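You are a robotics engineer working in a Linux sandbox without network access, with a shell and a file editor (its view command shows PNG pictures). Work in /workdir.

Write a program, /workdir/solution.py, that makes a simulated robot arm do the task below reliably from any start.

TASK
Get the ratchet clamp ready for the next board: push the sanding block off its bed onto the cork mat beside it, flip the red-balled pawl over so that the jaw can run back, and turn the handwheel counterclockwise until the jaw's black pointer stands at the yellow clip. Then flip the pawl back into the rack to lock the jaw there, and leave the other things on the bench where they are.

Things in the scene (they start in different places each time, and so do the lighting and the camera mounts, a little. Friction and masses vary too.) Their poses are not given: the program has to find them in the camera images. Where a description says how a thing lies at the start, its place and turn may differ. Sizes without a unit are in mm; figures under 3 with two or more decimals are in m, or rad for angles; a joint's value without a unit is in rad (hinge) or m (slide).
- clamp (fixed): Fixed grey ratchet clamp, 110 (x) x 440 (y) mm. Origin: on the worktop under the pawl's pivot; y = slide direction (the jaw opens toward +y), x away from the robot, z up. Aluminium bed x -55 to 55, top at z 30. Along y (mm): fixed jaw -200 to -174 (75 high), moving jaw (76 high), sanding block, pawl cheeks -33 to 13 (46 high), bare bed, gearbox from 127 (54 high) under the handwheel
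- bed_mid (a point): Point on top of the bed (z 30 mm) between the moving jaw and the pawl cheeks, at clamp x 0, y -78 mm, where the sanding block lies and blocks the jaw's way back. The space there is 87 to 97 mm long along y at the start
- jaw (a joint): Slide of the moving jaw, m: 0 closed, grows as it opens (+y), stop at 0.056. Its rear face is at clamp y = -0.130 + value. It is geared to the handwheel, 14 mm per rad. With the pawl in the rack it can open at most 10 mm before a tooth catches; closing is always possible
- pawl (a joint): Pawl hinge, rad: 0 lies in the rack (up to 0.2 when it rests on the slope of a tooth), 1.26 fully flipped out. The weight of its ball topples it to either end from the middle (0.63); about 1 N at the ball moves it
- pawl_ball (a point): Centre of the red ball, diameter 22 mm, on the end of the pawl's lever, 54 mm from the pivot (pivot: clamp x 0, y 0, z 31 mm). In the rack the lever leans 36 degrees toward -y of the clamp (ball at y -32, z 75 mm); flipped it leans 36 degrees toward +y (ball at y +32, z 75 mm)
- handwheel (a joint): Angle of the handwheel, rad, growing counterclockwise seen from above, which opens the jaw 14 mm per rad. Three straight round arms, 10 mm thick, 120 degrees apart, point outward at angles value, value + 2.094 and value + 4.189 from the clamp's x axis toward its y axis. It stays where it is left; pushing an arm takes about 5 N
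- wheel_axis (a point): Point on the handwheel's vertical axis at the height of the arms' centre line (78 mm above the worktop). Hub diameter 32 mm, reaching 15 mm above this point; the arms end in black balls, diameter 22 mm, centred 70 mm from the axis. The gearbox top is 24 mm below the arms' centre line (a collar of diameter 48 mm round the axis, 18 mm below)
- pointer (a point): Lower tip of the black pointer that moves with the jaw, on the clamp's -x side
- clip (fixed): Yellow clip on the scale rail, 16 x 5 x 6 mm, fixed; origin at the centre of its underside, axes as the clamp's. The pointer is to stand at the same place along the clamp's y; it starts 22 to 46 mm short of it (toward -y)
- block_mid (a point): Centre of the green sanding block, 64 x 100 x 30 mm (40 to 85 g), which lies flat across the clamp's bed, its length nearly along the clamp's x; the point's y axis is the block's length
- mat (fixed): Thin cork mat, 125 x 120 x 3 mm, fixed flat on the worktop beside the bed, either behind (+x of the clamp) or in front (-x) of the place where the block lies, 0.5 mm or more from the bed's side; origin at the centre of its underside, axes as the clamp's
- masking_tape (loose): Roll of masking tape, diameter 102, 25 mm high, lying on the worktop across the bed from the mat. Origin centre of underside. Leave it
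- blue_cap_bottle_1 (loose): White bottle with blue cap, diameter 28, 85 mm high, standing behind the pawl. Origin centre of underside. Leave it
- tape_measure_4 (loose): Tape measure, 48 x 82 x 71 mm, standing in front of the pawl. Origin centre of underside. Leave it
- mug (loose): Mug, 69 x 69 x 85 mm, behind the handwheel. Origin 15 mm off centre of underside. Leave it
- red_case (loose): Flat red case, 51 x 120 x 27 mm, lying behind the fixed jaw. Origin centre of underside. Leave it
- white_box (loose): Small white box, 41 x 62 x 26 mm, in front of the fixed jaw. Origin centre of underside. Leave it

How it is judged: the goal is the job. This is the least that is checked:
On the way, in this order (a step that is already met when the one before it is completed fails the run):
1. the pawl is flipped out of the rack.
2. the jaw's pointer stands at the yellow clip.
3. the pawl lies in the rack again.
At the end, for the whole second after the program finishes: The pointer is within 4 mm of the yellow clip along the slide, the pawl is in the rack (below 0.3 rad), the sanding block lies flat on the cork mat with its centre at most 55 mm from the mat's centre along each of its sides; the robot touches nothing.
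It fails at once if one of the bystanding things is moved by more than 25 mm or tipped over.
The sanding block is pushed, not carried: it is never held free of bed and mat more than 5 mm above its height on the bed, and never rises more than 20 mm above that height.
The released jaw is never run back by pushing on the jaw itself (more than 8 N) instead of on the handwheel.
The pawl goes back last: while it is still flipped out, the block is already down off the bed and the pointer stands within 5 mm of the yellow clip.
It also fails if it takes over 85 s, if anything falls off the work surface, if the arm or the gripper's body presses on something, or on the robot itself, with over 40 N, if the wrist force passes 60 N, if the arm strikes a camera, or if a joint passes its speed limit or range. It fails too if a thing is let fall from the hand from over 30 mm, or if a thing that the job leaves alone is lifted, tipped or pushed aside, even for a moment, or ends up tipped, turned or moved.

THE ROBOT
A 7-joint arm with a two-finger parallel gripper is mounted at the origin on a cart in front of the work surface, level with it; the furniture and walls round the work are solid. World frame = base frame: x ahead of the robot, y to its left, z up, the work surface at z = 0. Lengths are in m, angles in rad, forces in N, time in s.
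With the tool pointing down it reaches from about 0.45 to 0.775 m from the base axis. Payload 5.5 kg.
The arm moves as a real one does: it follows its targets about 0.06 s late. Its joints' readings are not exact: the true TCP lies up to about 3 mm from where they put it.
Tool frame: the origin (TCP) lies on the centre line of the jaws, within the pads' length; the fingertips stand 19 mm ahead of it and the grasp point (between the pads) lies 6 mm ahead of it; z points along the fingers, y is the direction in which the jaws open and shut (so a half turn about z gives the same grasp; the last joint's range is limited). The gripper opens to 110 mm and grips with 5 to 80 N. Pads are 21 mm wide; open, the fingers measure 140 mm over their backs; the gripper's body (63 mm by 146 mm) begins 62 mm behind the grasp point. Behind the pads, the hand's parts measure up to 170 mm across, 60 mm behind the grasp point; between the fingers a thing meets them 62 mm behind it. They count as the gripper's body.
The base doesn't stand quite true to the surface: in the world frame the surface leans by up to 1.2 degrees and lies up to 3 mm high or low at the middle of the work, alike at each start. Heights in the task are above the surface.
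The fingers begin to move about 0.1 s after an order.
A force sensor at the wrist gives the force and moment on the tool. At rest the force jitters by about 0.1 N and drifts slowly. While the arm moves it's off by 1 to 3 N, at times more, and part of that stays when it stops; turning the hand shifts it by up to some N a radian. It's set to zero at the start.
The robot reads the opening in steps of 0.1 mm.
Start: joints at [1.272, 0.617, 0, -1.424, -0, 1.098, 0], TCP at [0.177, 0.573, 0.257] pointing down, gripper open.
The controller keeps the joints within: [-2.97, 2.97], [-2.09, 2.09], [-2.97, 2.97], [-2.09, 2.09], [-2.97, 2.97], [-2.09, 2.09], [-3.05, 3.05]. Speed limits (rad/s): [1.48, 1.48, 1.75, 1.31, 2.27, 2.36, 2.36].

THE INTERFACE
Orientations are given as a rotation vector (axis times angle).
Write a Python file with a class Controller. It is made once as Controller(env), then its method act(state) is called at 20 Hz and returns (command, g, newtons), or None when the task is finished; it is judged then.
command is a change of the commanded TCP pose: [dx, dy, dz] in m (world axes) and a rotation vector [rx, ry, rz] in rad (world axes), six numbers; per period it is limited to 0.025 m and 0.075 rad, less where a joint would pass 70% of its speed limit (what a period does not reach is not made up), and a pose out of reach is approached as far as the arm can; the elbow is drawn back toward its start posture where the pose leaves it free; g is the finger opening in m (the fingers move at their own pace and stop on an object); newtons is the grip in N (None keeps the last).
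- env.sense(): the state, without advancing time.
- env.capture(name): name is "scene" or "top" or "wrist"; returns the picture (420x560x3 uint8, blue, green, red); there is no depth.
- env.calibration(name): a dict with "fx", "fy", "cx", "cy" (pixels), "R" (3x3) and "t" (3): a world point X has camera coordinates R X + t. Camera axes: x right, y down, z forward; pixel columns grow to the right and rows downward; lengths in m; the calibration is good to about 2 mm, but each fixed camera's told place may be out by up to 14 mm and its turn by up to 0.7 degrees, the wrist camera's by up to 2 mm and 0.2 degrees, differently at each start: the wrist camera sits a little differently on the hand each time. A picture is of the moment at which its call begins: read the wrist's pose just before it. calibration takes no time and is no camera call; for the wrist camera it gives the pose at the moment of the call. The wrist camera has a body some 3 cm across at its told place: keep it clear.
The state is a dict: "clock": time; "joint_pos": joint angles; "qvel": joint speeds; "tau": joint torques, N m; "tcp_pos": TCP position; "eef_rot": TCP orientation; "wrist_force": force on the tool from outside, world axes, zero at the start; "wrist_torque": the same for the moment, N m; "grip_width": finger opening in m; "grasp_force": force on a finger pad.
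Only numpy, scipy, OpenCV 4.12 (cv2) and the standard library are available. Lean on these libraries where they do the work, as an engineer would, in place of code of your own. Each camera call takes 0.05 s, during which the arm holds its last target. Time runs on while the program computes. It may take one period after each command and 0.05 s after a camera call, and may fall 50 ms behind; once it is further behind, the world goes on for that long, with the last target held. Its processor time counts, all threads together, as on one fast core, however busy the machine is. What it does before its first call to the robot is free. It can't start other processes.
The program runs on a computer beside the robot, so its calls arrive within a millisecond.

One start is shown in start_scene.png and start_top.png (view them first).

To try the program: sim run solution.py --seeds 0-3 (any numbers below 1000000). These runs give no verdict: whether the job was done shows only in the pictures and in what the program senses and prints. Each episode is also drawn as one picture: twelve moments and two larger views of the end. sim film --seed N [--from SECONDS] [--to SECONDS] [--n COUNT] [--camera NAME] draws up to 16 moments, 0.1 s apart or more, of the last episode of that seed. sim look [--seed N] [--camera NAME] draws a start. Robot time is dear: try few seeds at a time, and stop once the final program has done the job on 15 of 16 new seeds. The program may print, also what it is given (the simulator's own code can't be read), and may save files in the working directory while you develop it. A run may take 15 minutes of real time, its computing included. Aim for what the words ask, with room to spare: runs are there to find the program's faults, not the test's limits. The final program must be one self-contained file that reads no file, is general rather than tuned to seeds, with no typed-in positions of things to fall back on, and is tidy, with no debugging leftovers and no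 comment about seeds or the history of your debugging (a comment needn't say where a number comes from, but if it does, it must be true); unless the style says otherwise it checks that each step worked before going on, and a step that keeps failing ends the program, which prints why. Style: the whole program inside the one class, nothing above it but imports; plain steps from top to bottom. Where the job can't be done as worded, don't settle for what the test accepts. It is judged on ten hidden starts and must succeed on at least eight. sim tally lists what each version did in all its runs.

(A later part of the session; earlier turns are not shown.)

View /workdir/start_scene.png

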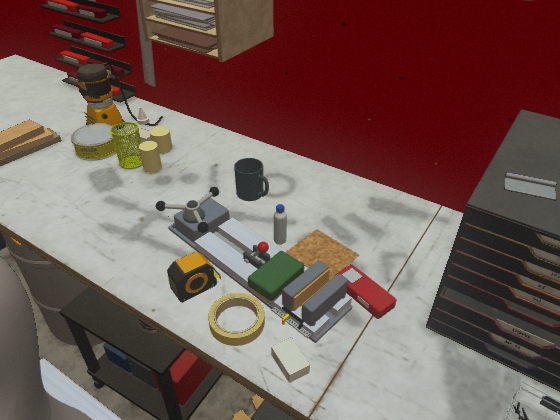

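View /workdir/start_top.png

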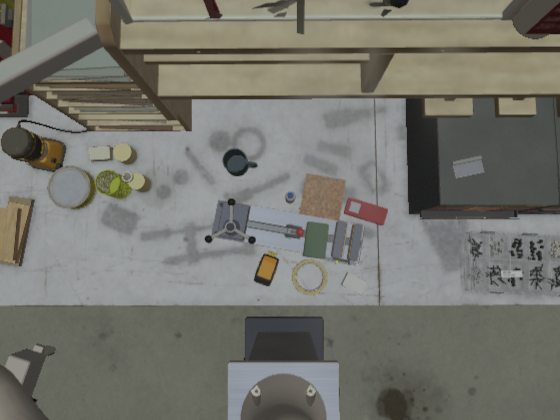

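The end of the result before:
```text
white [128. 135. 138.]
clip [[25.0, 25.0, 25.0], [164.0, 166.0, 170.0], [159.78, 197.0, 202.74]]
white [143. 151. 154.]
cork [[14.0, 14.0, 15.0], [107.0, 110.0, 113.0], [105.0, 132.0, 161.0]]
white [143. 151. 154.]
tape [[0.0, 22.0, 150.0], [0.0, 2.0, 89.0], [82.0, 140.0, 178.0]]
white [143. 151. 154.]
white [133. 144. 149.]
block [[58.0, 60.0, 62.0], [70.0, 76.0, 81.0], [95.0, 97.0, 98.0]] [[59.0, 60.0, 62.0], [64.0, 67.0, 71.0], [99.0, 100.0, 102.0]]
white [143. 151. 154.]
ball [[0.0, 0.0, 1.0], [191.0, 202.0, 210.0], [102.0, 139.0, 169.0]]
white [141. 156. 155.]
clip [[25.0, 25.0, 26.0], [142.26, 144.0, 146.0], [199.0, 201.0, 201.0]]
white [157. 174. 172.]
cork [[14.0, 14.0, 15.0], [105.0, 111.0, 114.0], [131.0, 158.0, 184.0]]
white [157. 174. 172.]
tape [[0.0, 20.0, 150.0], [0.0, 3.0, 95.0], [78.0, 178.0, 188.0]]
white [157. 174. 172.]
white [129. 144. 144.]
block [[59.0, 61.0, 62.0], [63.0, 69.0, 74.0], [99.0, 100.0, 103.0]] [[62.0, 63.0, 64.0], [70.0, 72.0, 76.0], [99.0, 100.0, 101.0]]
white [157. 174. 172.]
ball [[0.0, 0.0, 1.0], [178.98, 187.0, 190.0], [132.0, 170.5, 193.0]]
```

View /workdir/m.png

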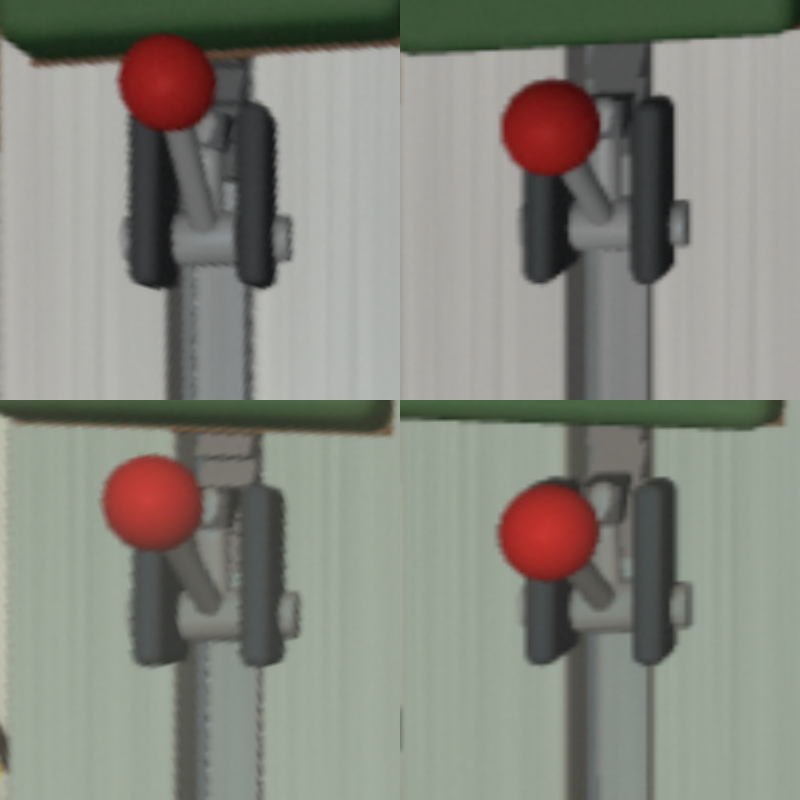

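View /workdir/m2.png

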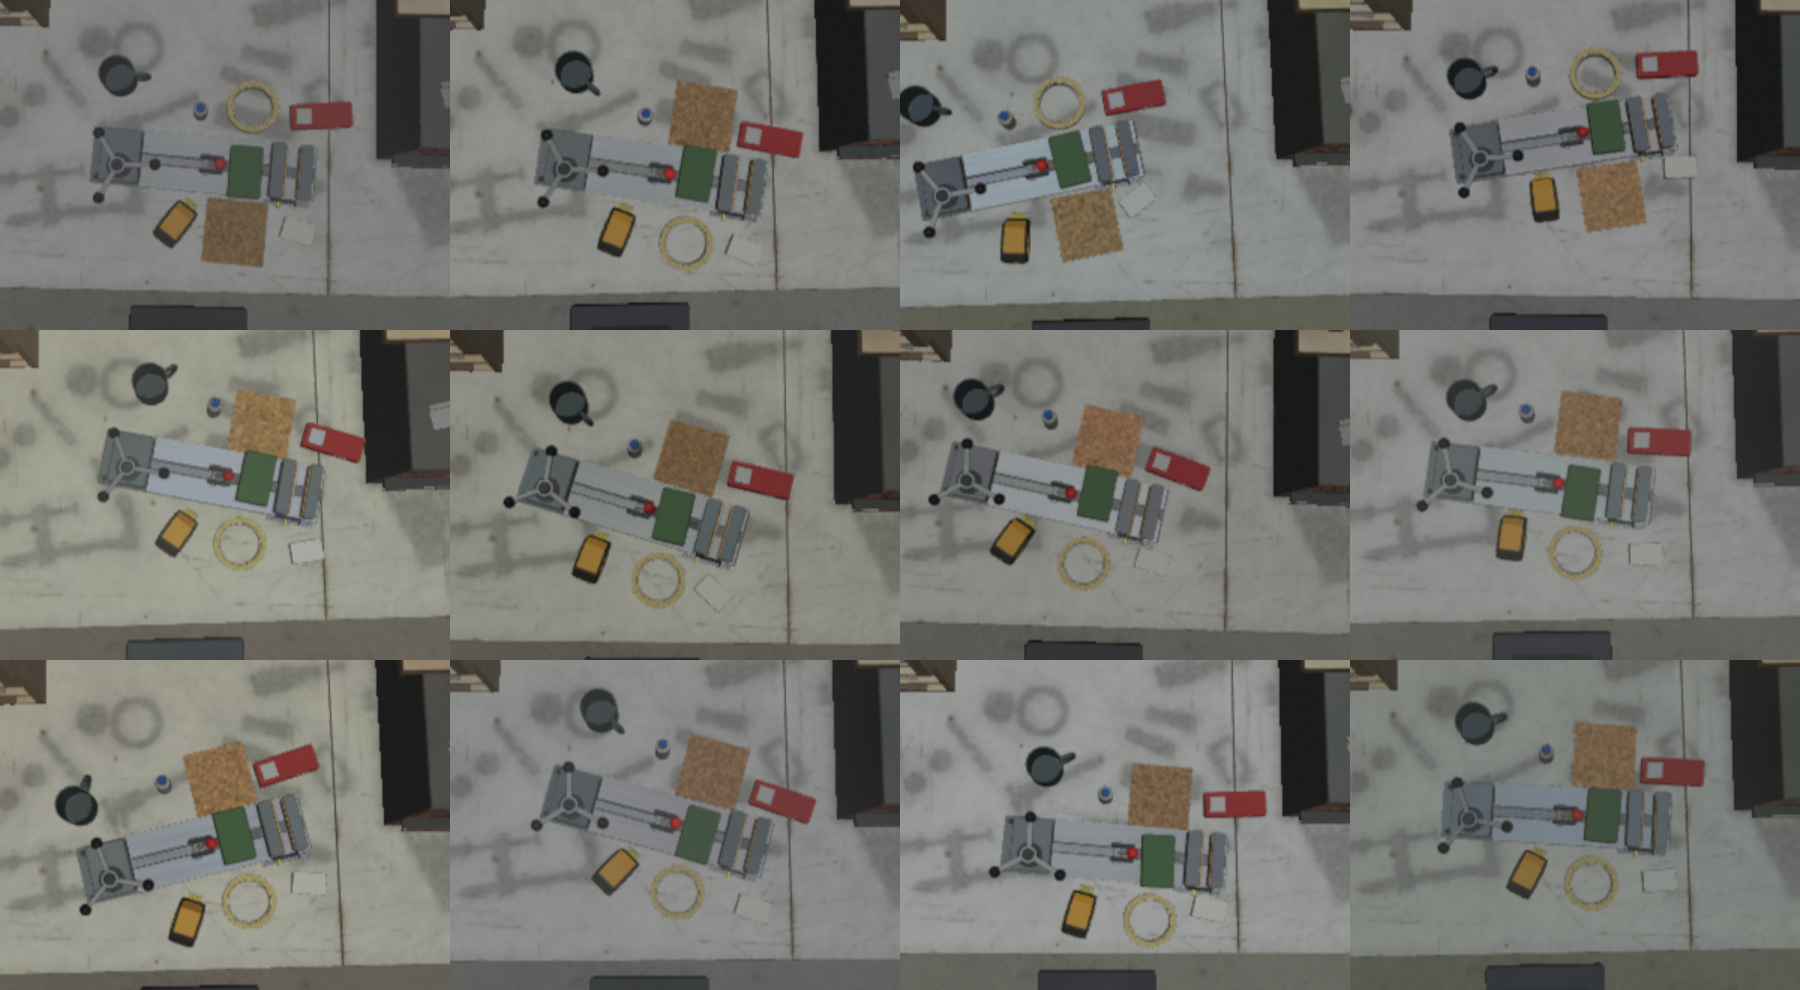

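```bash
cd /workdir; cat > solution.py <<'E'
import cv2
import numpy as np
from scipy.ndimage import uniform_filter1d
from scipy.spatial.transform import Rotation


class Controller:
    """Clears the ratchet clamp, runs its jaw back to the clip and locks it there.

    The steps are generators that yield one command per period. Places are in m, in the
    clamp's frame once that is found (the world's before). The hand always points down:
    `tip` is the middle of the fingertips, and `turn` is the hand's angle about z, which is
    zero with the fingers opening along y and the wrist camera on the +x side.
    """

    PERIOD = 0.05
    TRIES = 3

    # Hand
    TIP_AHEAD = 0.019
    PAD_HALF = 0.0105
    OPEN = 0.11
    GRIP = 20.0
    CLEAR_Z = 0.12              # fingertips pass over the clamp and the things round it
    QUARTER = np.pi / 2

    # Clamp, block and mat
    BED_HALF, BED_Z, BED_MID_Y = 0.055, 0.030, -0.078
    BLOCK_LENGTH, BLOCK_WIDTH, BLOCK_HEIGHT = 0.100, 0.064, 0.030
    MAT_LENGTH, MAT_WIDTH, MAT_Z = 0.125, 0.120, 0.003
    CHEEK_LENGTH, CHEEK_MID_Y, CHEEK_Z = 0.046, -0.010, 0.046
    PIVOT_Z, LEVER, LEAN = 0.031, 0.054, 0.63
    BALL_RADIUS, BALL_Z = 0.011, 0.075
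    WHEEL_RADIUS, WHEEL_Z, ARM_THICKNESS = 0.070, 0.078, 0.010
    JAW_PER_RAD = 0.014
    RAIL_Z = 0.025
    POINTER_TOLERANCE = 0.0015

    # Colours as (low, high) HSV ranges in a white-balanced picture
    GREEN = [((42, 35, 25), (80, 255, 255))]
    RED = [((0, 110, 40), (6, 255, 255)), ((172, 110, 40), (180, 255, 255))]
    CORK = [((7, 55, 40), (19, 255, 255))]
    YELLOW = [((21, 105, 90), (32, 255, 255))]

    def __init__(self, env):
        self.env = env
        self.state = env.sense()
        self.origin, self.axes = np.zeros(3), Rotation.identity()
        self.opening = self.OPEN
        self.adopt_measured_pose()
        self.steps = self.job()

    def act(self, state):
        self.state = state
        return next(self.steps, None)

    # ------------------------------------------------------------------ the job

    def job(self):
        try:
            yield from self.find_clamp()
            yield from self.push_block_onto_mat()
            yield from self.flip_pawl(out=True)
            yield from self.run_jaw_to_clip()
            yield from self.flip_pawl(out=False)
            gap = yield from self.read_gap()
            self.require(abs(gap) < 0.003, "the jaw moved off the clip as it was locked")
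            print(f"Done: the jaw is locked {abs(gap) * 1000:.1f} mm from the clip.")
        except RuntimeError as reason:
            print(f"Stopped: {reason}.")
        yield from self.rise()
        yield from self.settle()

    @staticmethod
    def require(condition, reason):
        if not condition:
            raise RuntimeError(reason)

    def find_clamp(self):
        """Sets the clamp's frame: roughly from the top camera, then from the wrist camera."""
        block_top = self.BED_Z + self.BLOCK_HEIGHT
        block, _ = self.find(self.picture("top"), "the sanding block", self.GREEN, block_top,
                             (0.35, 0.85), (-0.4, 0.4), (self.BLOCK_LENGTH, self.BLOCK_WIDTH))
        shot = yield from self.look(block[0] + 0.10, block[1] + 0.09, 0.42, 0.0)
        ball, _ = self.find(shot, "the pawl's ball", self.RED, self.BALL_Z,
                            block[0] + np.array([-0.1, 0.1]), block[1] + np.array([-0.06, 0.14]),
                            (2 * self.BALL_RADIUS, 2 * self.BALL_RADIUS))

        # The long edges of the bare bed and its groove give the slide's direction.
        bed = self.plan(shot, self.BED_Z, ball[0] + np.array([-0.1, 0.1]), ball[1] + np.array([0, 0.17]))
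        lines = cv2.createLineSegmentDetector().detect(cv2.cvtColor(bed, cv2.COLOR_BGR2GRAY))[0]
        self.require(lines is not None, "cannot see the bed's edges")
        dx, dy = (lines[:, 0, 2:] - lines[:, 0, :2]).T
        along = abs(dy) > np.maximum(50, abs(dx))
        self.require(along.sum() >= 2, "cannot see the bed's edges")
        self.axes = Rotation.from_euler("z", np.median(np.arctan(-dx[along] / dy[along])))
        self.origin = np.r_[ball, 0] + self.axes.apply([0, self.LEVER * np.sin(self.LEAN), 0])

        # The pawl may rest on a tooth, so the dark cheek, not the ball, fixes the origin's y.
        shot = yield from self.look(0.08, -0.03, 0.36, 0.0)
        cheek = self.plan(shot, self.CHEEK_Z, (0.011, 0.017), (-0.05, 0.03)).mean(axis=(1, 2))
        middle = -0.05 + 0.001 * np.argmin(uniform_filter1d(cheek, round(self.CHEEK_LENGTH * 1000)))
        self.require(abs(middle - self.CHEEK_MID_Y) < 0.016, "cannot see the pawl's cheeks")
        self.origin += self.axes.apply([0, middle - self.CHEEK_MID_Y, 0])

    def push_block_onto_mat(self):
        block_top = self.BED_Z + self.BLOCK_HEIGHT
        block_size = (self.BLOCK_LENGTH, self.BLOCK_WIDTH)
        span = self.BED_MID_Y + np.array([-0.09, 0.09])
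        shot = yield from self.look(0.09, -0.06, 0.40, 0.0)
        block, _ = self.find(shot, "the sanding block", self.GREEN, block_top, (-0.1, 0.1), span, block_size)
        front, behind = (
            self.mask(self.plan(shot, self.MAT_Z, xs, self.BED_MID_Y + np.array([-0.04, 0.04])), self.CORK).mean()
            for xs in ((-0.16, -0.09), (0.08, 0.15)))
        self.require(abs(front - behind) > 100, "cannot tell on which side the mat lies")
        side = 1 if behind > front else -1

        # The fingertips must skim the bed, so its height is felt on top of the block.
        self.opening = 0.0
        yield from self.travel([*block, block_top + 0.009], 0.0)
        felt = yield from self.touch_down(block_top - 0.014)
        self.origin[2] += felt - block_top
        yield from self.move([*block, block_top + 0.012])

        # The stroke ends just past the bed's edge, where the block's rear end has dropped.
        start_x = block[0] - side * (self.BLOCK_LENGTH / 2 + self.PAD_HALF + 0.010)
        end_x = side * (self.BED_HALF + 0.006)
        push_z = self.BED_Z + 0.004
        yield from self.move([start_x, block[1], block_top + 0.012])
        for _ in range(self.TRIES):
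            yield from self.move([start_x, block[1], push_z], speed=0.06, limit=10)
            yield from self.move([end_x, self.BED_MID_Y, push_z], speed=0.07, limit=15, steady=True)
            yield from self.move([end_x - side * 0.008, self.BED_MID_Y, push_z + 0.002], speed=0.04)

            shot = yield from self.look(side * 0.095, self.BED_MID_Y + 0.03, 0.30, self.QUARTER)
            xs = sorted((-side * 0.03, side * 0.22))
            centre, (_, width) = self.find(shot, "the sanding block", self.GREEN,
                                           self.MAT_Z + self.BLOCK_HEIGHT, xs, span, block_size)
            mat, _ = self.find(shot, "the mat", self.CORK + self.GREEN, self.MAT_Z, xs, span,
                               (self.MAT_LENGTH, self.MAT_WIDTH))
            # An end still propped up is nearer the camera and looks too wide.
            if width < self.BLOCK_WIDTH + 0.001 and np.all(abs(centre - mat) < 0.04):
                return
            yield from self.travel([start_x, block[1], block_top + 0.012], 0.0)
        raise RuntimeError("the sanding block does not come to lie flat on the mat")

    def flip_pawl(self, out):
        """Pushes the ball along its arc until it topples to the other end."""
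        way = 1 if out else -1

        def behind_ball(share):
            lean = way * (-0.8 + 1.15 * share)
            y = self.LEVER * np.sin(lean) - way * (self.BALL_RADIUS + self.PAD_HALF)
            return np.array([0, y, self.PIVOT_Z + self.LEVER * np.cos(lean) - 0.007]), self.QUARTER

        for _ in range(self.TRIES):
            self.opening = 0.0
            start, _ = behind_ball(0)
            yield from self.travel([0, start[1], 0.098], self.QUARTER)
            yield from self.move(start, speed=0.06, limit=10)
            yield from self.follow(behind_ball, 1.6, limit=15)
            yield from self.settle()

            shot = yield from self.look(0.0, way * 0.03 + 0.01, 0.27, self.QUARTER)
            ball, _ = self.find(shot, "the pawl's ball", self.RED, self.BALL_Z, (-0.03, 0.03),
                                (-0.06, 0.06), (2 * self.BALL_RADIUS, 2 * self.BALL_RADIUS))
            angle = self.LEAN + np.arcsin(ball[1] / self.LEVER)
            if (angle > 1.1) if out else (angle < 0.28):
                return
        raise RuntimeError("the pawl does not " + ("stay flipped out" if out else "drop into the rack"))

    def run_jaw_to_clip(self):
        self.clip = yield from self.find_clip()
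        gap = yield from self.read_gap()
        self.require(0.015 < gap < 0.052, "the pointer is not seen where it should start")
        for _ in range(self.TRIES):
            yield from self.turn_wheel(gap / self.JAW_PER_RAD)
            gap = yield from self.read_gap()
            if abs(gap) < self.POINTER_TOLERANCE:
                return
        raise RuntimeError(f"the pointer stays {abs(gap) * 1000:.1f} mm from the clip")

    def turn_wheel(self, angle):
        """Straddles one arm loosely and leads it round, turning the hand with it."""
        radius, opening = 0.041, 0.022
        play = np.sign(angle) * (opening - self.ARM_THICKNESS) / 2
        axis, phase = yield from self.find_wheel()

        # Any arm will do, with the hand either way round: take the sweep nearest mid-range.
        sixths = round((0.4 - angle / 2 - phase) / (np.pi / 3))
        turn = phase + sixths * np.pi / 3
        arm = turn + np.pi * (sixths % 2)

        def at(swept, lead, z=self.WHEEL_Z - 0.012):
            return np.r_[axis, z] + Rotation.from_euler("z", arm + swept).apply([radius, lead, 0])

        self.opening = opening
        yield from self.travel(at(0, 0, 0.098), turn)
        yield from self.move(at(0, 0), speed=0.05, limit=10)
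        yield from self.move(at(0, play), speed=0.03)
        yield from self.follow(lambda share: (at(share * angle, play), turn + share * angle),
                               0.6 + 1.5 * abs(angle), limit=30)
        yield from self.settle()
        yield from self.move(at(angle, 0), speed=0.03)
        yield from self.move(at(angle, 0, 0.098), speed=0.1)

    # ------------------------------------------------------------------ seeing

    def find_wheel(self):
        """Returns the axis (x, y) and one arm's angle, by matching three dark discs."""
        xs, ys = (-0.14, 0.12), (0.04, 0.29)
        shot = yield from self.look(-0.01, 0.205, 0.40, self.QUARTER)
        grey = self.plan(shot, self.WHEEL_Z, xs, ys).mean(axis=2, dtype=np.float32)
        distance = np.hypot(*np.mgrid[-15:16, -15:16])
        disc, ring = (cv2.filter2D(grey, -1, (part / part.sum()).astype(np.float32))
                      for part in (distance < 10, (distance > 11.5) & (distance < 14.5)))
        darkness = (ring - disc) / (ring + 20)

        def match(phase):
            pattern = 0
            for arm in phase + np.arange(3) * 2 * np.pi / 3:
                offset = 1000 * self.WHEEL_RADIUS * np.array([np.cos(arm), np.sin(arm)])
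                pattern = pattern + cv2.getRectSubPix(darkness, (81, 81), tuple(middle + offset))
            _, score, _, place = cv2.minMaxLoc(pattern / 3)
            return score, phase, middle - 40 + place

        middle = np.array(grey.shape[::-1]) // 2
        score, phase, pixel = max(map(match, np.radians(np.arange(120))), key=lambda found: found[0])
        self.require(score > 0.3, "cannot see the handwheel")
        return np.array([xs[0], ys[0]]) + pixel / 1000, phase

    def find_clip(self):
        """Returns (x, y) of the middle of the clip's outer end."""
        shot = yield from self.look(-0.085, -0.145, 0.26, self.QUARTER)
        centre, (length, _) = self.find(shot, "the yellow clip", self.YELLOW, self.RAIL_Z + 0.003,
                                        (-0.085, -0.05), (-0.18, -0.12), (0.014, 0.005), step=0.00025)
        return centre - [length / 2, 0]

    def read_gap(self):
        """Returns how far the pointer stands short of the clip, looking straight down on the clip."""
        step = 0.00025
        shot = yield from self.look(-0.085, self.clip[1], 0.26, self.QUARTER)
        xs, ys = self.clip[0] + np.array([0.007, 0.012]), self.clip[1] + np.array([-0.054, 0.012])
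        rail = self.plan(shot, self.RAIL_Z + 0.005, xs, ys, step).max(axis=2).mean(axis=1)
        # The pointer is thicker than the scale's ticks, so it survives the smoothing.
        rail = uniform_filter1d(rail, 9)
        self.require(rail.min() < 0.55 * np.median(rail), "cannot see the pointer")
        return self.clip[1] - (ys[0] + step * np.argmin(rail))

    def look(self, x, y, z, turn):
        """Brings the wrist camera to (x, y, z) and returns its picture."""
        camera = self.env.calibration("wrist")
        state = self.env.sense()
        from_tcp = -np.transpose(camera["R"]) @ camera["t"] - state["tcp_pos"]
        in_hand = Rotation.from_rotvec(state["eef_rot"]).inv().apply(from_tcp)
        from_tip = self.hand(turn).apply(in_hand - [0, 0, self.TIP_AHEAD])
        yield from self.travel([x, y, z] - from_tip, turn)
        return self.picture("wrist")

    def picture(self, name):
        """Returns a picture, white-balanced on its brighter part, and its projection matrix."""
        camera = self.env.calibration(name)
        image = self.env.capture(name)
        pixels = image[::6, ::6].reshape(-1, 3).astype(float)
        brightness = pixels.sum(axis=1)
        white = np.median(pixels[brightness >= np.percentile(brightness, 60)], axis=0)
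        lens = np.array([[camera["fx"], 0, camera["cx"]], [0, camera["fy"], camera["cy"]], [0, 0, 1]])
        return cv2.multiply(image, (*(170 / white), 0)), lens @ np.c_[camera["R"], camera["t"]]

    def plan(self, shot, z, xs, ys, step=0.001):
        """Redraws a picture as a plan of the level z, with columns along x and rows along y."""
        image, projection = shot
        corner = self.origin + self.axes.apply([xs[0], ys[0], z])
        along_x, along_y = self.axes.apply([[step, 0, 0], [0, step, 0]])
        homography = projection @ np.r_[np.c_[along_x, along_y, corner], [[0, 0, 1]]]
        size = round((xs[1] - xs[0]) / step), round((ys[1] - ys[0]) / step)
        return cv2.warpPerspective(image, homography, size, flags=cv2.INTER_LINEAR | cv2.WARP_INVERSE_MAP)

    @staticmethod
    def mask(image, colour):
        hsv = cv2.cvtColor(image, cv2.COLOR_BGR2HSV)
        return np.max([cv2.inRange(hsv, low, high) for low, high in colour], axis=0)

    def find(self, shot, name, colour, z, xs, ys, size, step=0.001):
        """Returns centre and (length, width) of the coloured patch at level z that best fits `size`."""
        mask = self.mask(self.plan(shot, z, xs, ys, step), colour)
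        mask = cv2.morphologyEx(mask, cv2.MORPH_OPEN, np.ones((3, 3), np.uint8))
        patches = []
        for outline in cv2.findContours(mask, cv2.RETR_EXTERNAL, cv2.CHAIN_APPROX_SIMPLE)[0]:
            centre, sides, _ = cv2.minAreaRect(outline)
            sides = (np.sort(sides)[::-1] + 1) * step
            patches.append((abs(sides / size - 1).max(), np.array(centre) * step + [xs[0], ys[0]], sides))
        misfit, centre, sides = min(patches, key=lambda patch: patch[0], default=(1, None, None))
        self.require(misfit < 0.35, f"cannot see {name}")
        return centre, sides

    # ------------------------------------------------------------------ moving

    @staticmethod
    def hand(turn):
        return Rotation.from_euler("yz", [np.pi, turn])

    def to_tip(self, tcp):
        return self.axes.inv().apply(tcp - self.origin) - [0, 0, self.TIP_AHEAD]

    def target(self):
        """Returns the commanded tip and turn."""
        outward = (self.axes.inv() * self.rot).apply([-1, 0, 0])
        return self.to_tip(self.pos), np.arctan2(outward[1], outward[0])

    def adopt_measured_pose(self):
        self.pos = np.array(self.state["tcp_pos"])
        self.rot = Rotation.from_rotvec(self.state["eef_rot"])

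    def command(self, tip, turn):
        pos = self.origin + self.axes.apply(tip + np.array([0, 0, self.TIP_AHEAD]))
        rot = self.axes * self.hand(turn)
        change = np.r_[pos - self.pos, (rot * self.rot.inv()).as_rotvec()]
        self.pos, self.rot = pos, rot
        return change, self.opening, self.GRIP

    def settle(self):
        for _ in range(5):
            yield np.zeros(6), self.opening, self.GRIP

    def follow(self, path, seconds, limit=None, steady=False):
        """Runs along path(0..1) -> (tip, turn); gives up if the force changes by over `limit`."""
        rest = np.array(self.state["wrist_force"])
        for u in np.linspace(0, 1, int(seconds / self.PERIOD) + 2)[1:]:
            yield self.command(*path(u if steady else u * u * (3 - 2 * u)))
            force = np.linalg.norm(self.state["wrist_force"] - rest)
            self.require(limit is None or force < limit, f"the fingers met {force:.0f} N of resistance")

    def move(self, tip, turn=None, speed=0.28, limit=None, steady=False):
        """Goes in a straight line, at most at `speed`."""
        tip0, turn0 = self.target()
        shift, swing = np.subtract(tip, tip0), 0.0 if turn is None else turn - turn0
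        seconds = max(np.linalg.norm(shift) / speed, abs(swing) / 1.3, 0.2) * (1 if steady else 1.5)
        yield from self.follow(lambda s: (tip0 + s * shift, turn0 + s * swing), seconds, limit, steady)

    def rise(self):
        tip, _ = self.target()
        if tip[2] < self.CLEAR_Z - 0.001:
            yield from self.move([tip[0], tip[1], self.CLEAR_Z], speed=0.2)

    def travel(self, tip, turn):
        """Goes to a pose by way of the clear height, and comes to rest there."""
        yield from self.rise()
        above = np.array([tip[0], tip[1], max(tip[2], self.CLEAR_Z)])
        for _ in range(self.TRIES):
            yield from self.move(above, turn)
            yield from self.settle()
            # The controller drops whatever part of a command the joints cannot follow.
            self.adopt_measured_pose()
            reached, turned = self.target()
            if np.linalg.norm(reached - above) < 0.002 and abs(turned - turn) < 0.02:
                break
        else:
            raise RuntimeError(f"the arm cannot reach {np.round(above, 3)}")
        if tip[2] < self.CLEAR_Z:
            yield from self.move(tip, turn, speed=0.15)
            yield from self.settle()
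        self.require(abs(self.state["grip_width"] - self.opening) < 0.003, "the fingers are not set")

    def touch_down(self, lowest):
        """Lowers the fingertips slowly until they touch, and returns that height."""
        rest = self.state["wrist_force"][2]
        while self.state["wrist_force"][2] - rest < 3:
            tip, turn = self.target()
            self.require(tip[2] > lowest, "the fingertips do not find the block's top")
            yield self.command(tip - [0, 0, 0.00025], turn)
        return self.to_tip(self.state["tcp_pos"])[2]
E
cat > dbg_tail.py <<'E'

Base=Controller
import pickle
np.set_printoptions(precision=4,suppress=True)
class Controller(Base):
    def __init__(s,env):
        s.log=[]; s.fm=0; Base.__init__(s,env)
    def p(s,*a): print('%.1f'%s.state['clock'],*a)
    def picture(s,n):
        sh=Base.picture(s,n); s.log.append((n,sh[1],sh[0],s.origin.copy(),s.axes.as_rotvec(),s.state['clock'])); return sh
    def find(s,shot,name,*a,**k):
        r=Base.find(s,shot,name,*a,**k); s.p(name,np.round(r[0]*1e3,1),np.round(r[1]*1e3,1)); return r
    def find_wheel(s):
        r=yield from Base.find_wheel(s); s.p('wheel',r); return r
    def read_gap(s):
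        r=yield from Base.read_gap(s); s.p('gap %.2f'%(r*1e3)); return r
    def touch_down(s,l):
        r=yield from Base.touch_down(s,l); s.p('touch %.4f'%r,s.origin,s.axes.as_rotvec()[2]); return r
    def follow(s,path,sec,limit=None,steady=False):
        f0=s.state['wrist_force'].copy(); m=0
        for c in Base.follow(s,path,sec,limit,steady):
            yield c; m=max(m,np.linalg.norm(s.state['wrist_force']-f0))
        if limit: s.log_f.append('%.1f/%d'%(m,limit))
    def job(s):
        s.log_f=[]
        yield from Base.job(s)
        print('forces',*s.log_f); n='d/r_%d.pkl'%(s.origin[0]*1e5); print(n)
        pickle.dump(s.log,open(n,'wb'))
E
cat solution.py dbg_tail.py > dbg.py; sim run dbg.py --seeds 0-1
```

```text
seed 0: ran (49.7 s)
  peaks (forces smoothed over 0.04 s; joint_speed as a share of its limit): {'wrist_N': 9.47, 'joint_speed': 0.69}
  printed:
    0.0 the sanding block [ 548.1 -104. ] [99.  63.5]
    4.2 the pawl's ball [554.6 -60. ] [22. 21.]
    5.5 the sanding block [  2.8 -78.2] [99.1 61.2]
    10.3 touch 0.0551 [ 0.5629 -0.0314  0.    ] -0.27972307801246643
    17.1 the sanding block [-115.1  -81.6] [98.1 61.1]
    17.1 the mat [-122.   -87.5] [125. 120.]
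    22.4 the pawl's ball [-0.5 30.5] [22. 22.]
    23.8 the yellow clip [ -66.8 -141.2] [13.2  5.2]
    24.4 gap 41.50
    26.8 wheel (array([-0.019,  0.164]), np.float64(0.22689280275926285))
    40.5 gap 0.75
    47.0 the pawl's ball [ -1.5 -33. ] [22. 21.]
    48.1 gap 1.00
    Done: the jaw is locked 1.0 mm from the clip.
    forces 5.6/10 2.3/15 1.5/10 5.7/15 1.2/10 15.0/30 0.9/10 4.8/15
    d/r_56285.pkl
seed 1: ran (40.9 s)
  peaks (forces smoothed over 0.04 s; joint_speed as a share of its limit): {'wrist_N': 8.19, 'joint_speed': 0.7}
  printed:
    0.0 the sanding block [585.1 -13.6] [99.1 61.9]
    3.9 the pawl's ball [583.6  21.4] [22. 21.]
    5.3 the sanding block [ -0.8 -78.1] [99.  60.8]
    10.2 touch 0.0546 [0.5767 0.0453 0.    ] 0.2788529098033905
    16.9 the sanding block [107.5 -82.5] [98. 60.]
    16.9 the mat [117.6 -84.2] [126.8 120.7]
    22.9 the pawl's ball [-2. 30.] [21. 21.]
    24.2 the yellow clip [ -68.2 -149. ] [12.8  4.8]
    24.9 gap 29.50
    27.3 wheel (array([-0.02 ,  0.163]), np.float64(0.6108652381980153))
    Stopped: cannot see the pointer.
    forces 4.7/10 2.5/15 1.1/10 3.3/15 0.9/10 10.4/30
    d/r_57674.pkl
seed 0 drawn, picture: /workdir/pics/film_7_0.png
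seed 1 drawn, picture: /workdir/pics/film_7_1.png
2 run
```

```bash
cd /workdir; cat > an4.py <<'E'
import pickle,cv2,numpy as np,sys
from solution import *
np.set_printoptions(linewidth=200)
class C(Controller):
    def __init__(s): pass
c=C(); o=[]
for n in sys.argv[1:]:
    L=pickle.load(open(f'd/r_{n}.pkl','rb')); row=[]
    for nm,P,im,c.origin,ax,t in L[6:]:
        c.axes=Rotation.from_rotvec(ax); cam=-np.linalg.solve(P[:,:3],P[:,3]); cam=c.axes.inv().apply(cam-c.origin)
        if abs(cam[0]+.085)<.003 and cam[1]<-.11: row.append(c.plan((im,P),.03,(-.085,-.045),(-.2,-.12),.000125))
    o.append(np.hstack((row+[row[0]*0]*5)[:5]))
cv2.imwrite('m.png',np.vstack(o))
E
python3 an4.py 56285 57674
```

View /workdir/m.png

View /workdir/pics/film_7_0.png

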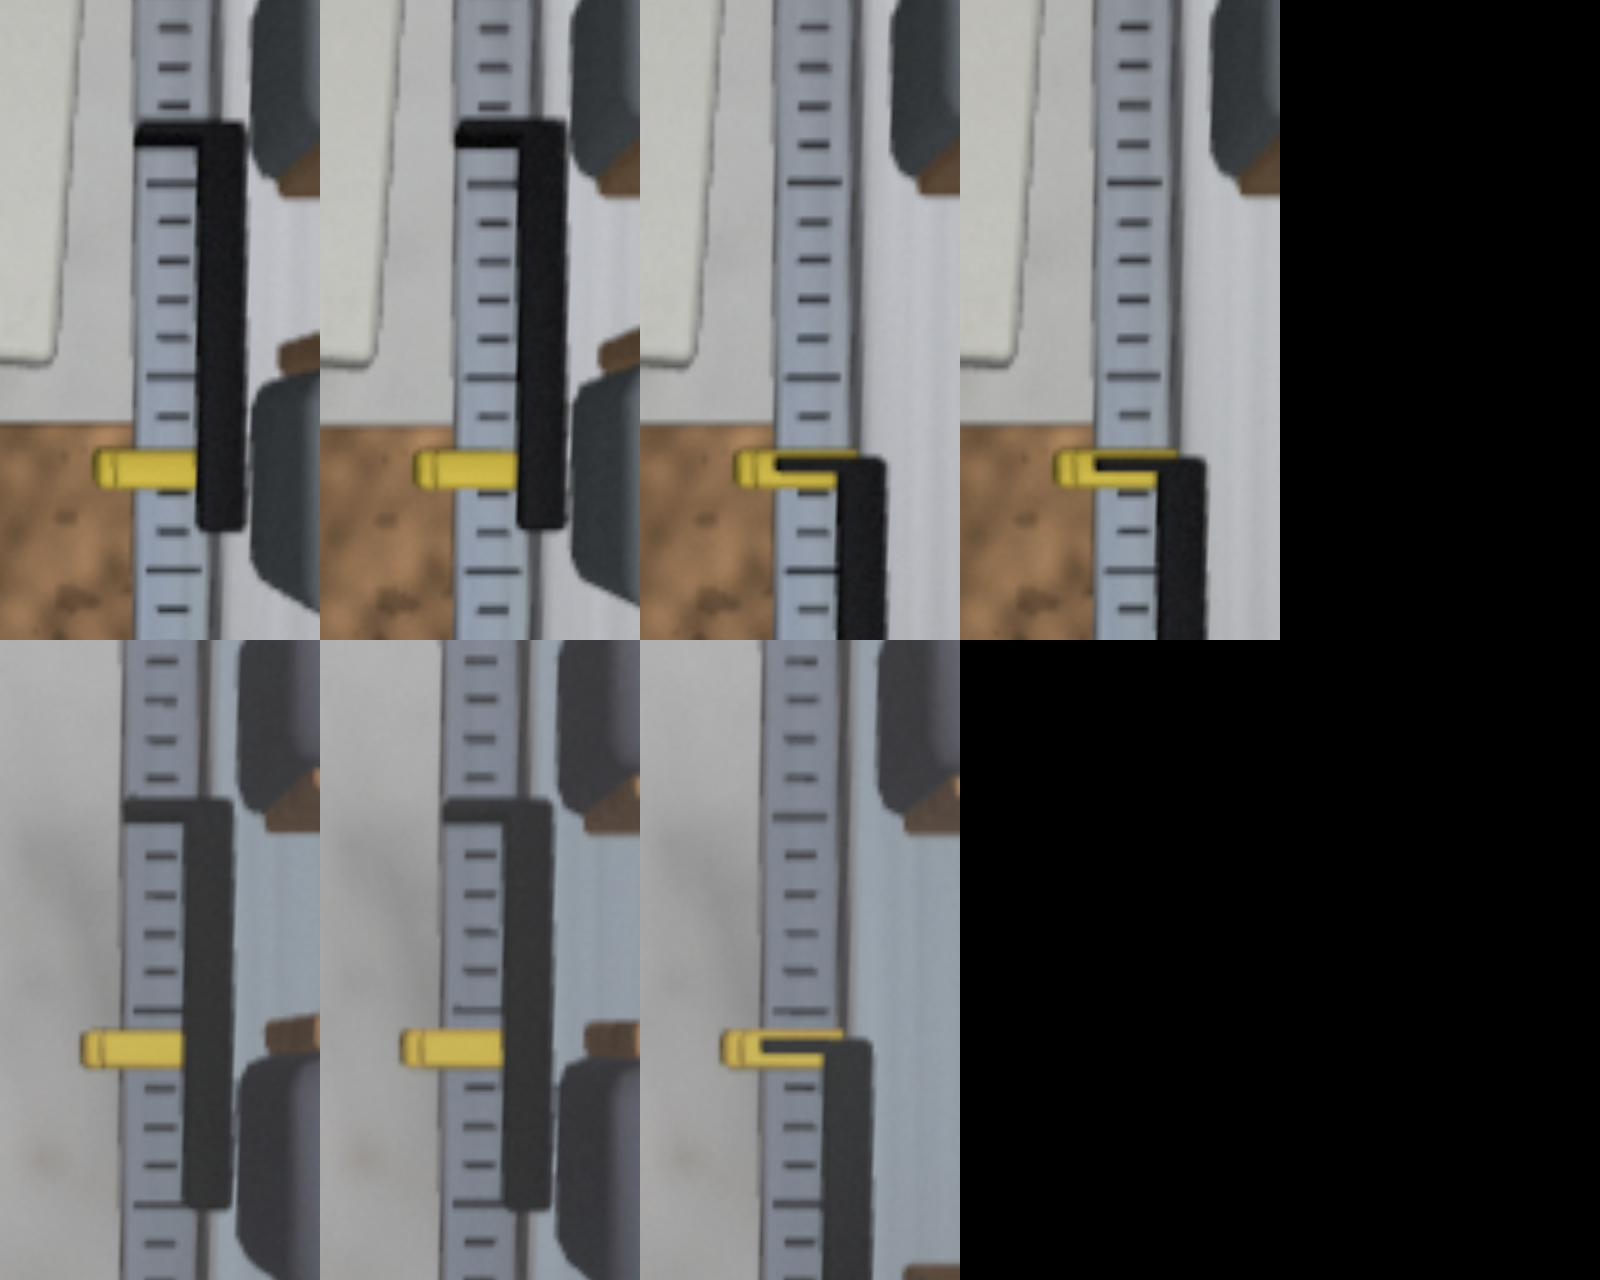

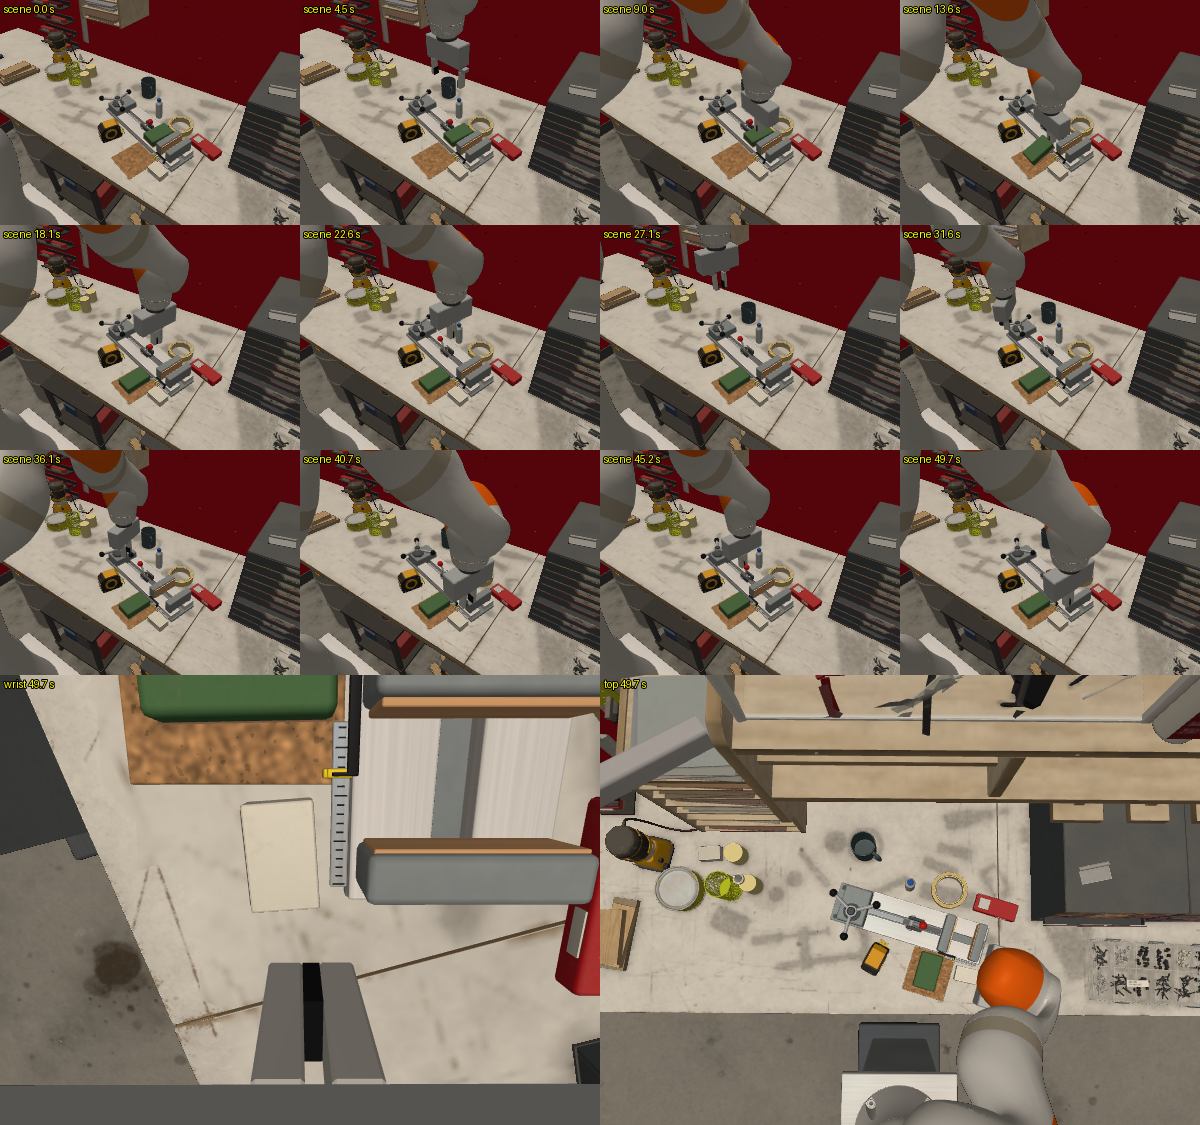

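```bash
cd /workdir; python3 - <<'E'
s=open('solution.py').read()
a=s.index("        xs, ys = self.clip[0] + np.array([0.007"); b=s.index("    def look(")
s=s[:a]+'''        # The pointer's thin blade is flush with the -y end of the black bar that carries it.
        xs, ys = self.clip[0] + np.array([0.014, 0.017]), self.clip[1] + np.array([-0.058, 0.016])
        strip = self.plan(shot, self.BAR_Z, xs, ys, step).mean(axis=(1, 2))
        reach = 12
        means = np.convolve(strip, np.ones(reach) / reach, "valid")
        before, after = means[:-reach], means[reach:]
        end = np.argmax(before - after)
        self.require(after[end] < 0.7 * before[end], "cannot see the pointer")
        return self.clip[1] - (ys[0] + step * (end + reach - 0.5) + self.BLADE_THICKNESS / 2)

'''+s[b:]
s=s.replace("    RAIL_Z = 0.025\n","    CLIP_Z, BAR_Z, BLADE_THICKNESS = 0.028, 0.035, 0.0016\n").replace("self.RAIL_Z + 0.003","self.CLIP_Z")
s=s.replace("limit=10","limit=self.LIGHT").replace("limit=15","limit=self.LIGHT").replace("limit=30","limit=self.FIRM")
s=s.replace("    GRIP = 20.0\n","    GRIP = 20.0\n    LIGHT, FIRM = 18.0, 35.0    # force limits, N\n")
s=s.replace('''        # The stroke ends just past the bed's edge, where the block's rear end has dropped.
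''','''        # The stroke ends just past the bed's edge, where the block's rear end has dropped,
        # and drifts a little toward +y to keep the block off the end of the scale rail.
''')
s=s.replace("end_x = side * (self.BED_HALF + 0.006)","end_x, end_y = side * (self.BED_HALF + 0.006), self.BED_MID_Y + 0.004")
s=s.replace("[end_x, self.BED_MID_Y,","[end_x, end_y,").replace("0.008, self.BED_MID_Y,","0.008, end_y,")
s=s.replace('''        yield from self.move([start_x, block[1], block_top + 0.012])
        for''','''        yield from self.move([start_x, block[1], block_top + 0.012], speed=0.15)
        yield from self.settle()
        for''')
open('solution.py','w').write(s)
E
cat > an5.py <<'E'
import pickle,numpy as np
from solution import *
class C(Controller):
    def __init__(s): pass
    def look(s,*a):
        return s.shot
        yield
def run(g):
    try: next(g)
    except StopIteration as e: return e.value
c=C()
for n in ['56285','57674']:
    L=pickle.load(open(f'd/r_{n}.pkl','rb')); first=True
    for nm,P,im,c.origin,ax,t in L[6:]:
        c.axes=Rotation.from_rotvec(ax); cam=-np.linalg.solve(P[:,:3],P[:,3]); cam=c.axes.inv().apply(cam-c.origin); c.shot=(im,P)
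        if abs(cam[0]+.085)<.003 and cam[1]<-.11:
            if first: c.clip=run(c.find_clip()); first=False
            print(n,run(c.read_gap()))
E
python3 an5.py; cat solution.py dbg_tail.py > dbg.py; sim run dbg.py --seeds 1-4
```

```text
56285 0.042075
56285 0.042325
56285 0.0008249999999999924
56285 0.0008249999999999924
57674 0.02982499999999999
57674 0.02982499999999999
57674 0.00032499999999999196
seed 1: ran (49.15 s)
  peaks (forces smoothed over 0.04 s; joint_speed as a share of its limit): {'wrist_N': 8.8, 'joint_speed': 0.7}
  printed:
    0.0 the sanding block [585.1 -13.6] [99.1 61.9]
    3.9 the pawl's ball [583.6  21.4] [22. 21.]
    5.3 the sanding block [ -0.8 -78.1] [99.  60.8]
    10.2 touch 0.0546 [0.5767 0.0453 0.    ] 0.2788529098033905
    17.4 the sanding block [108.  -79.5] [97. 60.]
    17.4 the mat [118. -84.] [125. 121.]
    23.4 the pawl's ball [-2. 30.] [21. 21.]
    24.9 the yellow clip [ -68.2 -148.9] [12.8  4.5]
    25.5 gap 29.82
    27.9 wheel (array([-0.02 ,  0.163]), np.float64(0.6108652381980153))
    39.9 gap 0.07
    46.4 the pawl's ball [ -3.  -26.5] [23. 22.]
    47.5 gap 0.32
    Done: the jaw is locked 0.3 mm from the clip.
    forces 1.2/18 2.9/18 1.2/18 3.7/18 0.9/18 10.8/35 0.9/18 8.3/18
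    d/r_57674.pkl
seed 2: ran (49.85 s)
  peaks (forces smoothed over 0.04 s; joint_speed as a share of its limit): {'wrist_N': 9.92, 'joint_speed': 0.51}
  printed:
    0.0 the sanding block [ 588.5 -126.6] [100.6  64.5]
    4.3 the pawl's ball [583.  -85.6] [22. 21.]
    5.8 the sanding block [  7. -77.] [99. 61.]
    10.4 touch 0.0554 [ 0.5902 -0.0557  0.    ] -0.23674121499061584
    17.9 the sanding block [-114.   -76.1] [97.6 60.3]
    17.9 the mat [-123.   -74.5] [125. 120.]
    23.2 the pawl's ball [ 0. 31.] [21. 21.]
    24.6 the yellow clip [ -65.6 -143.6] [13.  5.]
    25.2 gap 36.57
    27.6 wheel (array([-0.018,  0.164]), np.float64(0.4363323129985824))
    40.6 gap -0.18
    47.1 the pawl's ball [ -0.5 -30.5] [22. 22.]
    48.2 gap 0.07
    Done: the jaw is locked 0.1 mm from the clip.
    forces 1.5/18 2.4/18 1.1/18 8.0/18 1.2/18 11.1/35 1.2/18 4.8/18
    d/r_59022.pkl
seed 3: ran (49.15 s)
  peaks (forces smoothed over 0.04 s; joint_speed as a share of its limit): {'wrist_N': 9.62, 'joint_speed': 0.52}
  printed:
    0.0 the sanding block [ 538.  -123.5] [97. 62.]
    4.2 the pawl's ball [529.5 -61. ] [22. 22.]
    5.5 the sanding block [  7.9 -74.5] [99.2 61.2]
    10.3 touch 0.0551 [ 0.5282 -0.0392  0.    ] 0.058331482112407684
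    17.7 the sanding block [-114.5  -77. ] [98. 61.]
    17.7 the mat [-123.   -74.5] [125. 120.]
    23.1 the pawl's ball [ 0. 33.] [21. 21.]
    24.4 the yellow clip [ -65.6 -145.8] [12.5  4.8]
    25.1 gap 32.07
    27.5 wheel (array([-0.018,  0.166]), np.float64(0.47123889803846897))
    39.9 gap -0.18
    46.4 the pawl's ball [ -0.5 -24. ] [23. 22.]
    47.5 gap -0.18
    Done: the jaw is locked 0.2 mm from the clip.
    forces 0.9/18 2.6/18 1.0/18 2.8/18 1.1/18 12.0/35 1.3/18 3.9/18
    d/r_52822.pkl
seed 4: ran (48.35 s)
  peaks (forces smoothed over 0.04 s; joint_speed as a share of its limit): {'wrist_N': 7.45, 'joint_speed': 0.56}
  printed:
    0.0 the sanding block [540.  -61.6] [97.6 62.4]
    4.0 the pawl's ball [551.7 -15.4] [22.2 21.5]
    5.3 the sanding block [ 14.7 -78.3] [97.5 60.4]
    10.1 touch 0.0548 [0.5574 0.0077 0.    ] -0.24067142605781555
    17.2 the sanding block [112.  -77.5] [97. 60.]
    17.2 the mat [121.  -78.5] [125. 120.]
    22.6 the pawl's ball [-2. 32.] [21. 21.]
    24.0 the yellow clip [ -68.  -147.2] [12.8  4.8]
    24.6 gap 29.82
    27.1 wheel (array([-0.02 ,  0.166]), np.float64(0.5585053606381855))
    39.1 gap 0.07
    45.6 the pawl's ball [ -2.5 -23.5] [22. 22.]
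    46.8 gap 0.32
    Done: the jaw is locked 0.3 mm from the clip.
    forces 1.1/18 2.9/18 1.2/18 2.9/18 1.2/18 14.3/35 1.1/18 5.8/18
    d/r_55739.pkl
seed 1 drawn, picture: /workdir/pics/film_11_1.png
seed 2 drawn, picture: /workdir/pics/film_11_2.png
seed 3 drawn, picture: /workdir/pics/film_11_3.png
seed 4 drawn, picture: /workdir/pics/film_11_4.png
4 run
```

```bash
cd /workdir; sim film --seed 4 --from 12.9 --to 15.0 --n 12 --camera wrist; sim film --seed 4 --from 41.5 --to 45 --n 12 --camera wrist; ls pics/part*
```

```text
picture: /workdir/pics/part_1_4.png
picture: /workdir/pics/part_2_4.png
pics/part_0_0.png
pics/part_1_4.png
pics/part_2_4.png
```

View /workdir/pics/part_1_4.png

View /workdir/pics/part_2_4.png

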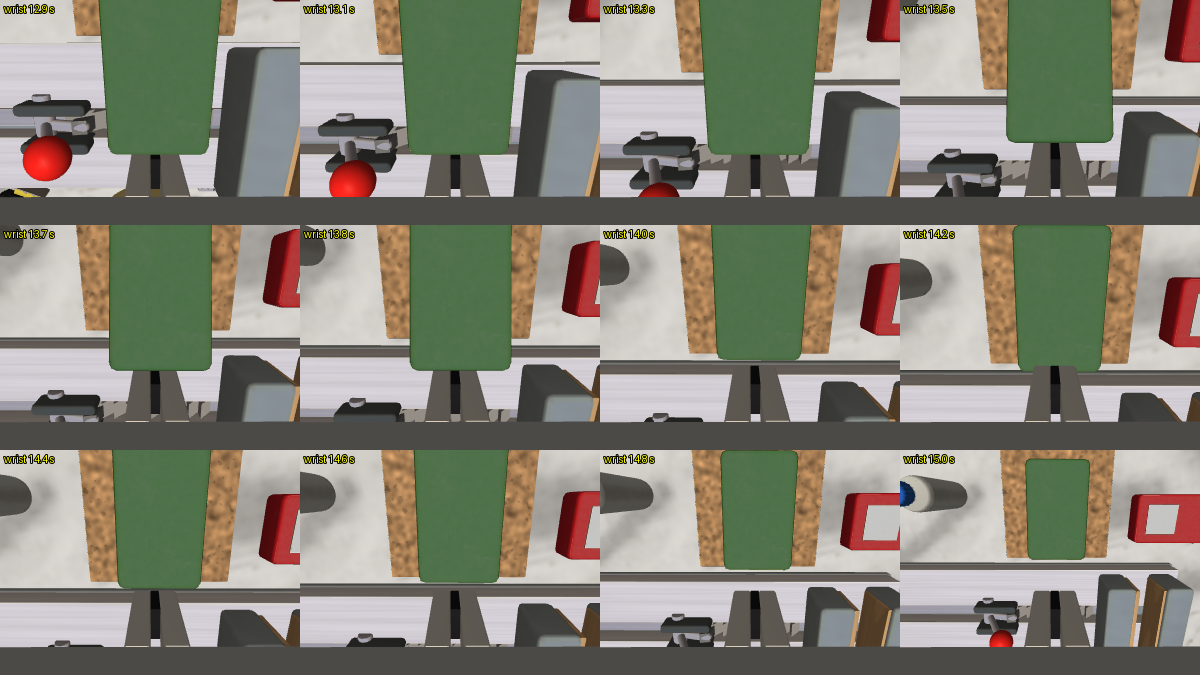

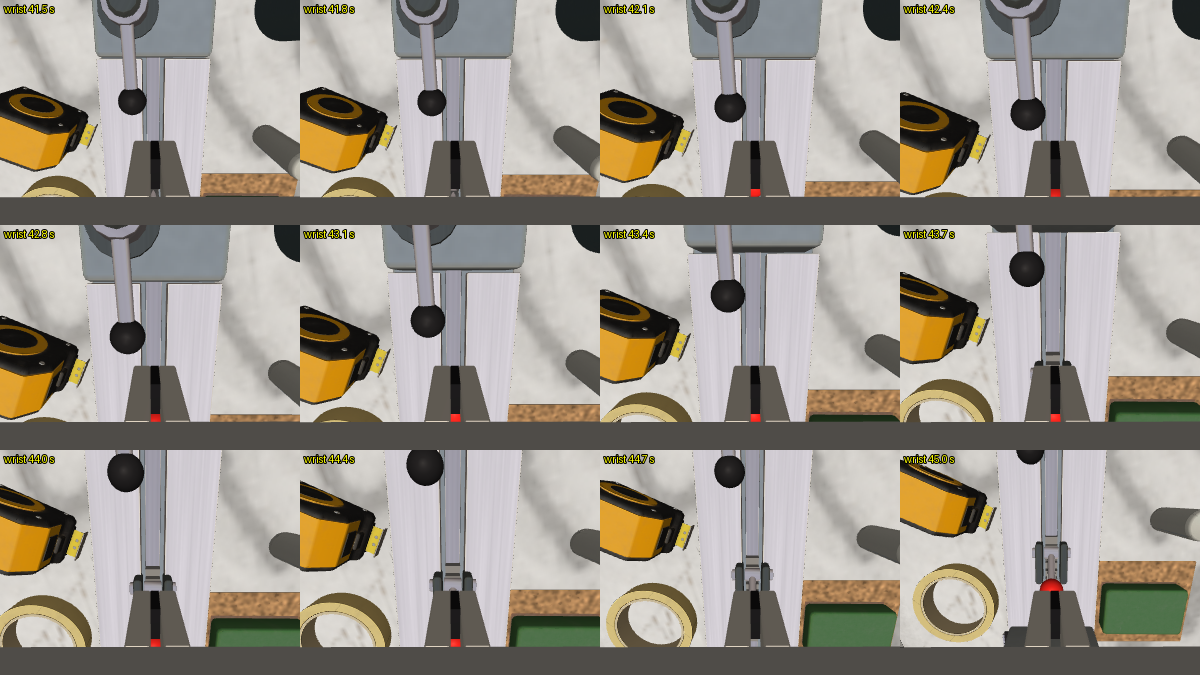

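```bash
cd /workdir; sed -i 's/^        self.opening = self.OPEN$/        self.opening = self.OPEN\n        self.clip = None/' solution.py; sim run solution.py --seeds 100-107
```

```text
seed 100: ran (50.15 s)
  peaks (forces smoothed over 0.04 s; joint_speed as a share of its limit): {'wrist_N': 9.43, 'joint_speed': 0.58}
  printed:
    Done: the jaw is locked 0.2 mm from the clip.
seed 101: ran (50.95 s)
  peaks (forces smoothed over 0.04 s; joint_speed as a share of its limit): {'wrist_N': 8.78, 'joint_speed': 0.52}
  printed:
    Done: the jaw is locked 0.2 mm from the clip.
seed 102: ran (50.0 s)
  peaks (forces smoothed over 0.04 s; joint_speed as a share of its limit): {'wrist_N': 12.95, 'joint_speed': 0.59}
  printed:
    Done: the jaw is locked 0.1 mm from the clip.
seed 103: ran (48.85 s)
  peaks (forces smoothed over 0.04 s; joint_speed as a share of its limit): {'wrist_N': 9.16, 'joint_speed': 0.7}
  printed:
    Done: the jaw is locked 0.2 mm from the clip.
seed 104: ran (49.8 s)
  peaks (forces smoothed over 0.04 s; joint_speed as a share of its limit): {'wrist_N': 13.51, 'joint_speed': 0.52}
  printed:
    Done: the jaw is locked 0.3 mm from the clip.
seed 105: ran (49.7 s)
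  peaks (forces smoothed over 0.04 s; joint_speed as a share of its limit): {'wrist_N': 12.16, 'joint_speed': 0.67}
  printed:
    Done: the jaw is locked 0.7 mm from the clip.
seed 106: ran (48.75 s)
  peaks (forces smoothed over 0.04 s; joint_speed as a share of its limit): {'wrist_N': 8.14, 'joint_speed': 0.51}
  printed:
    Done: the jaw is locked 0.1 mm from the clip.
seed 107: ran (49.15 s)
  peaks (forces smoothed over 0.04 s; joint_speed as a share of its limit): {'wrist_N': 8.42, 'joint_speed': 0.51}
  printed:
    Done: the jaw is locked 0.2 mm from the clip.
seed 100 drawn, picture: /workdir/pics/film_19_100.png
seed 101 drawn, picture: /workdir/pics/film_19_101.png
seed 102 drawn, picture: /workdir/pics/film_19_102.png
seed 103 drawn, picture: /workdir/pics/film_19_103.png
seed 104 drawn, picture: /workdir/pics/film_19_104.png
seed 105 drawn, picture: /workdir/pics/film_19_105.png
seed 106 drawn, picture: /workdir/pics/film_19_106.png
seed 107 drawn, picture: /workdir/pics/film_19_107.png
8 run
```

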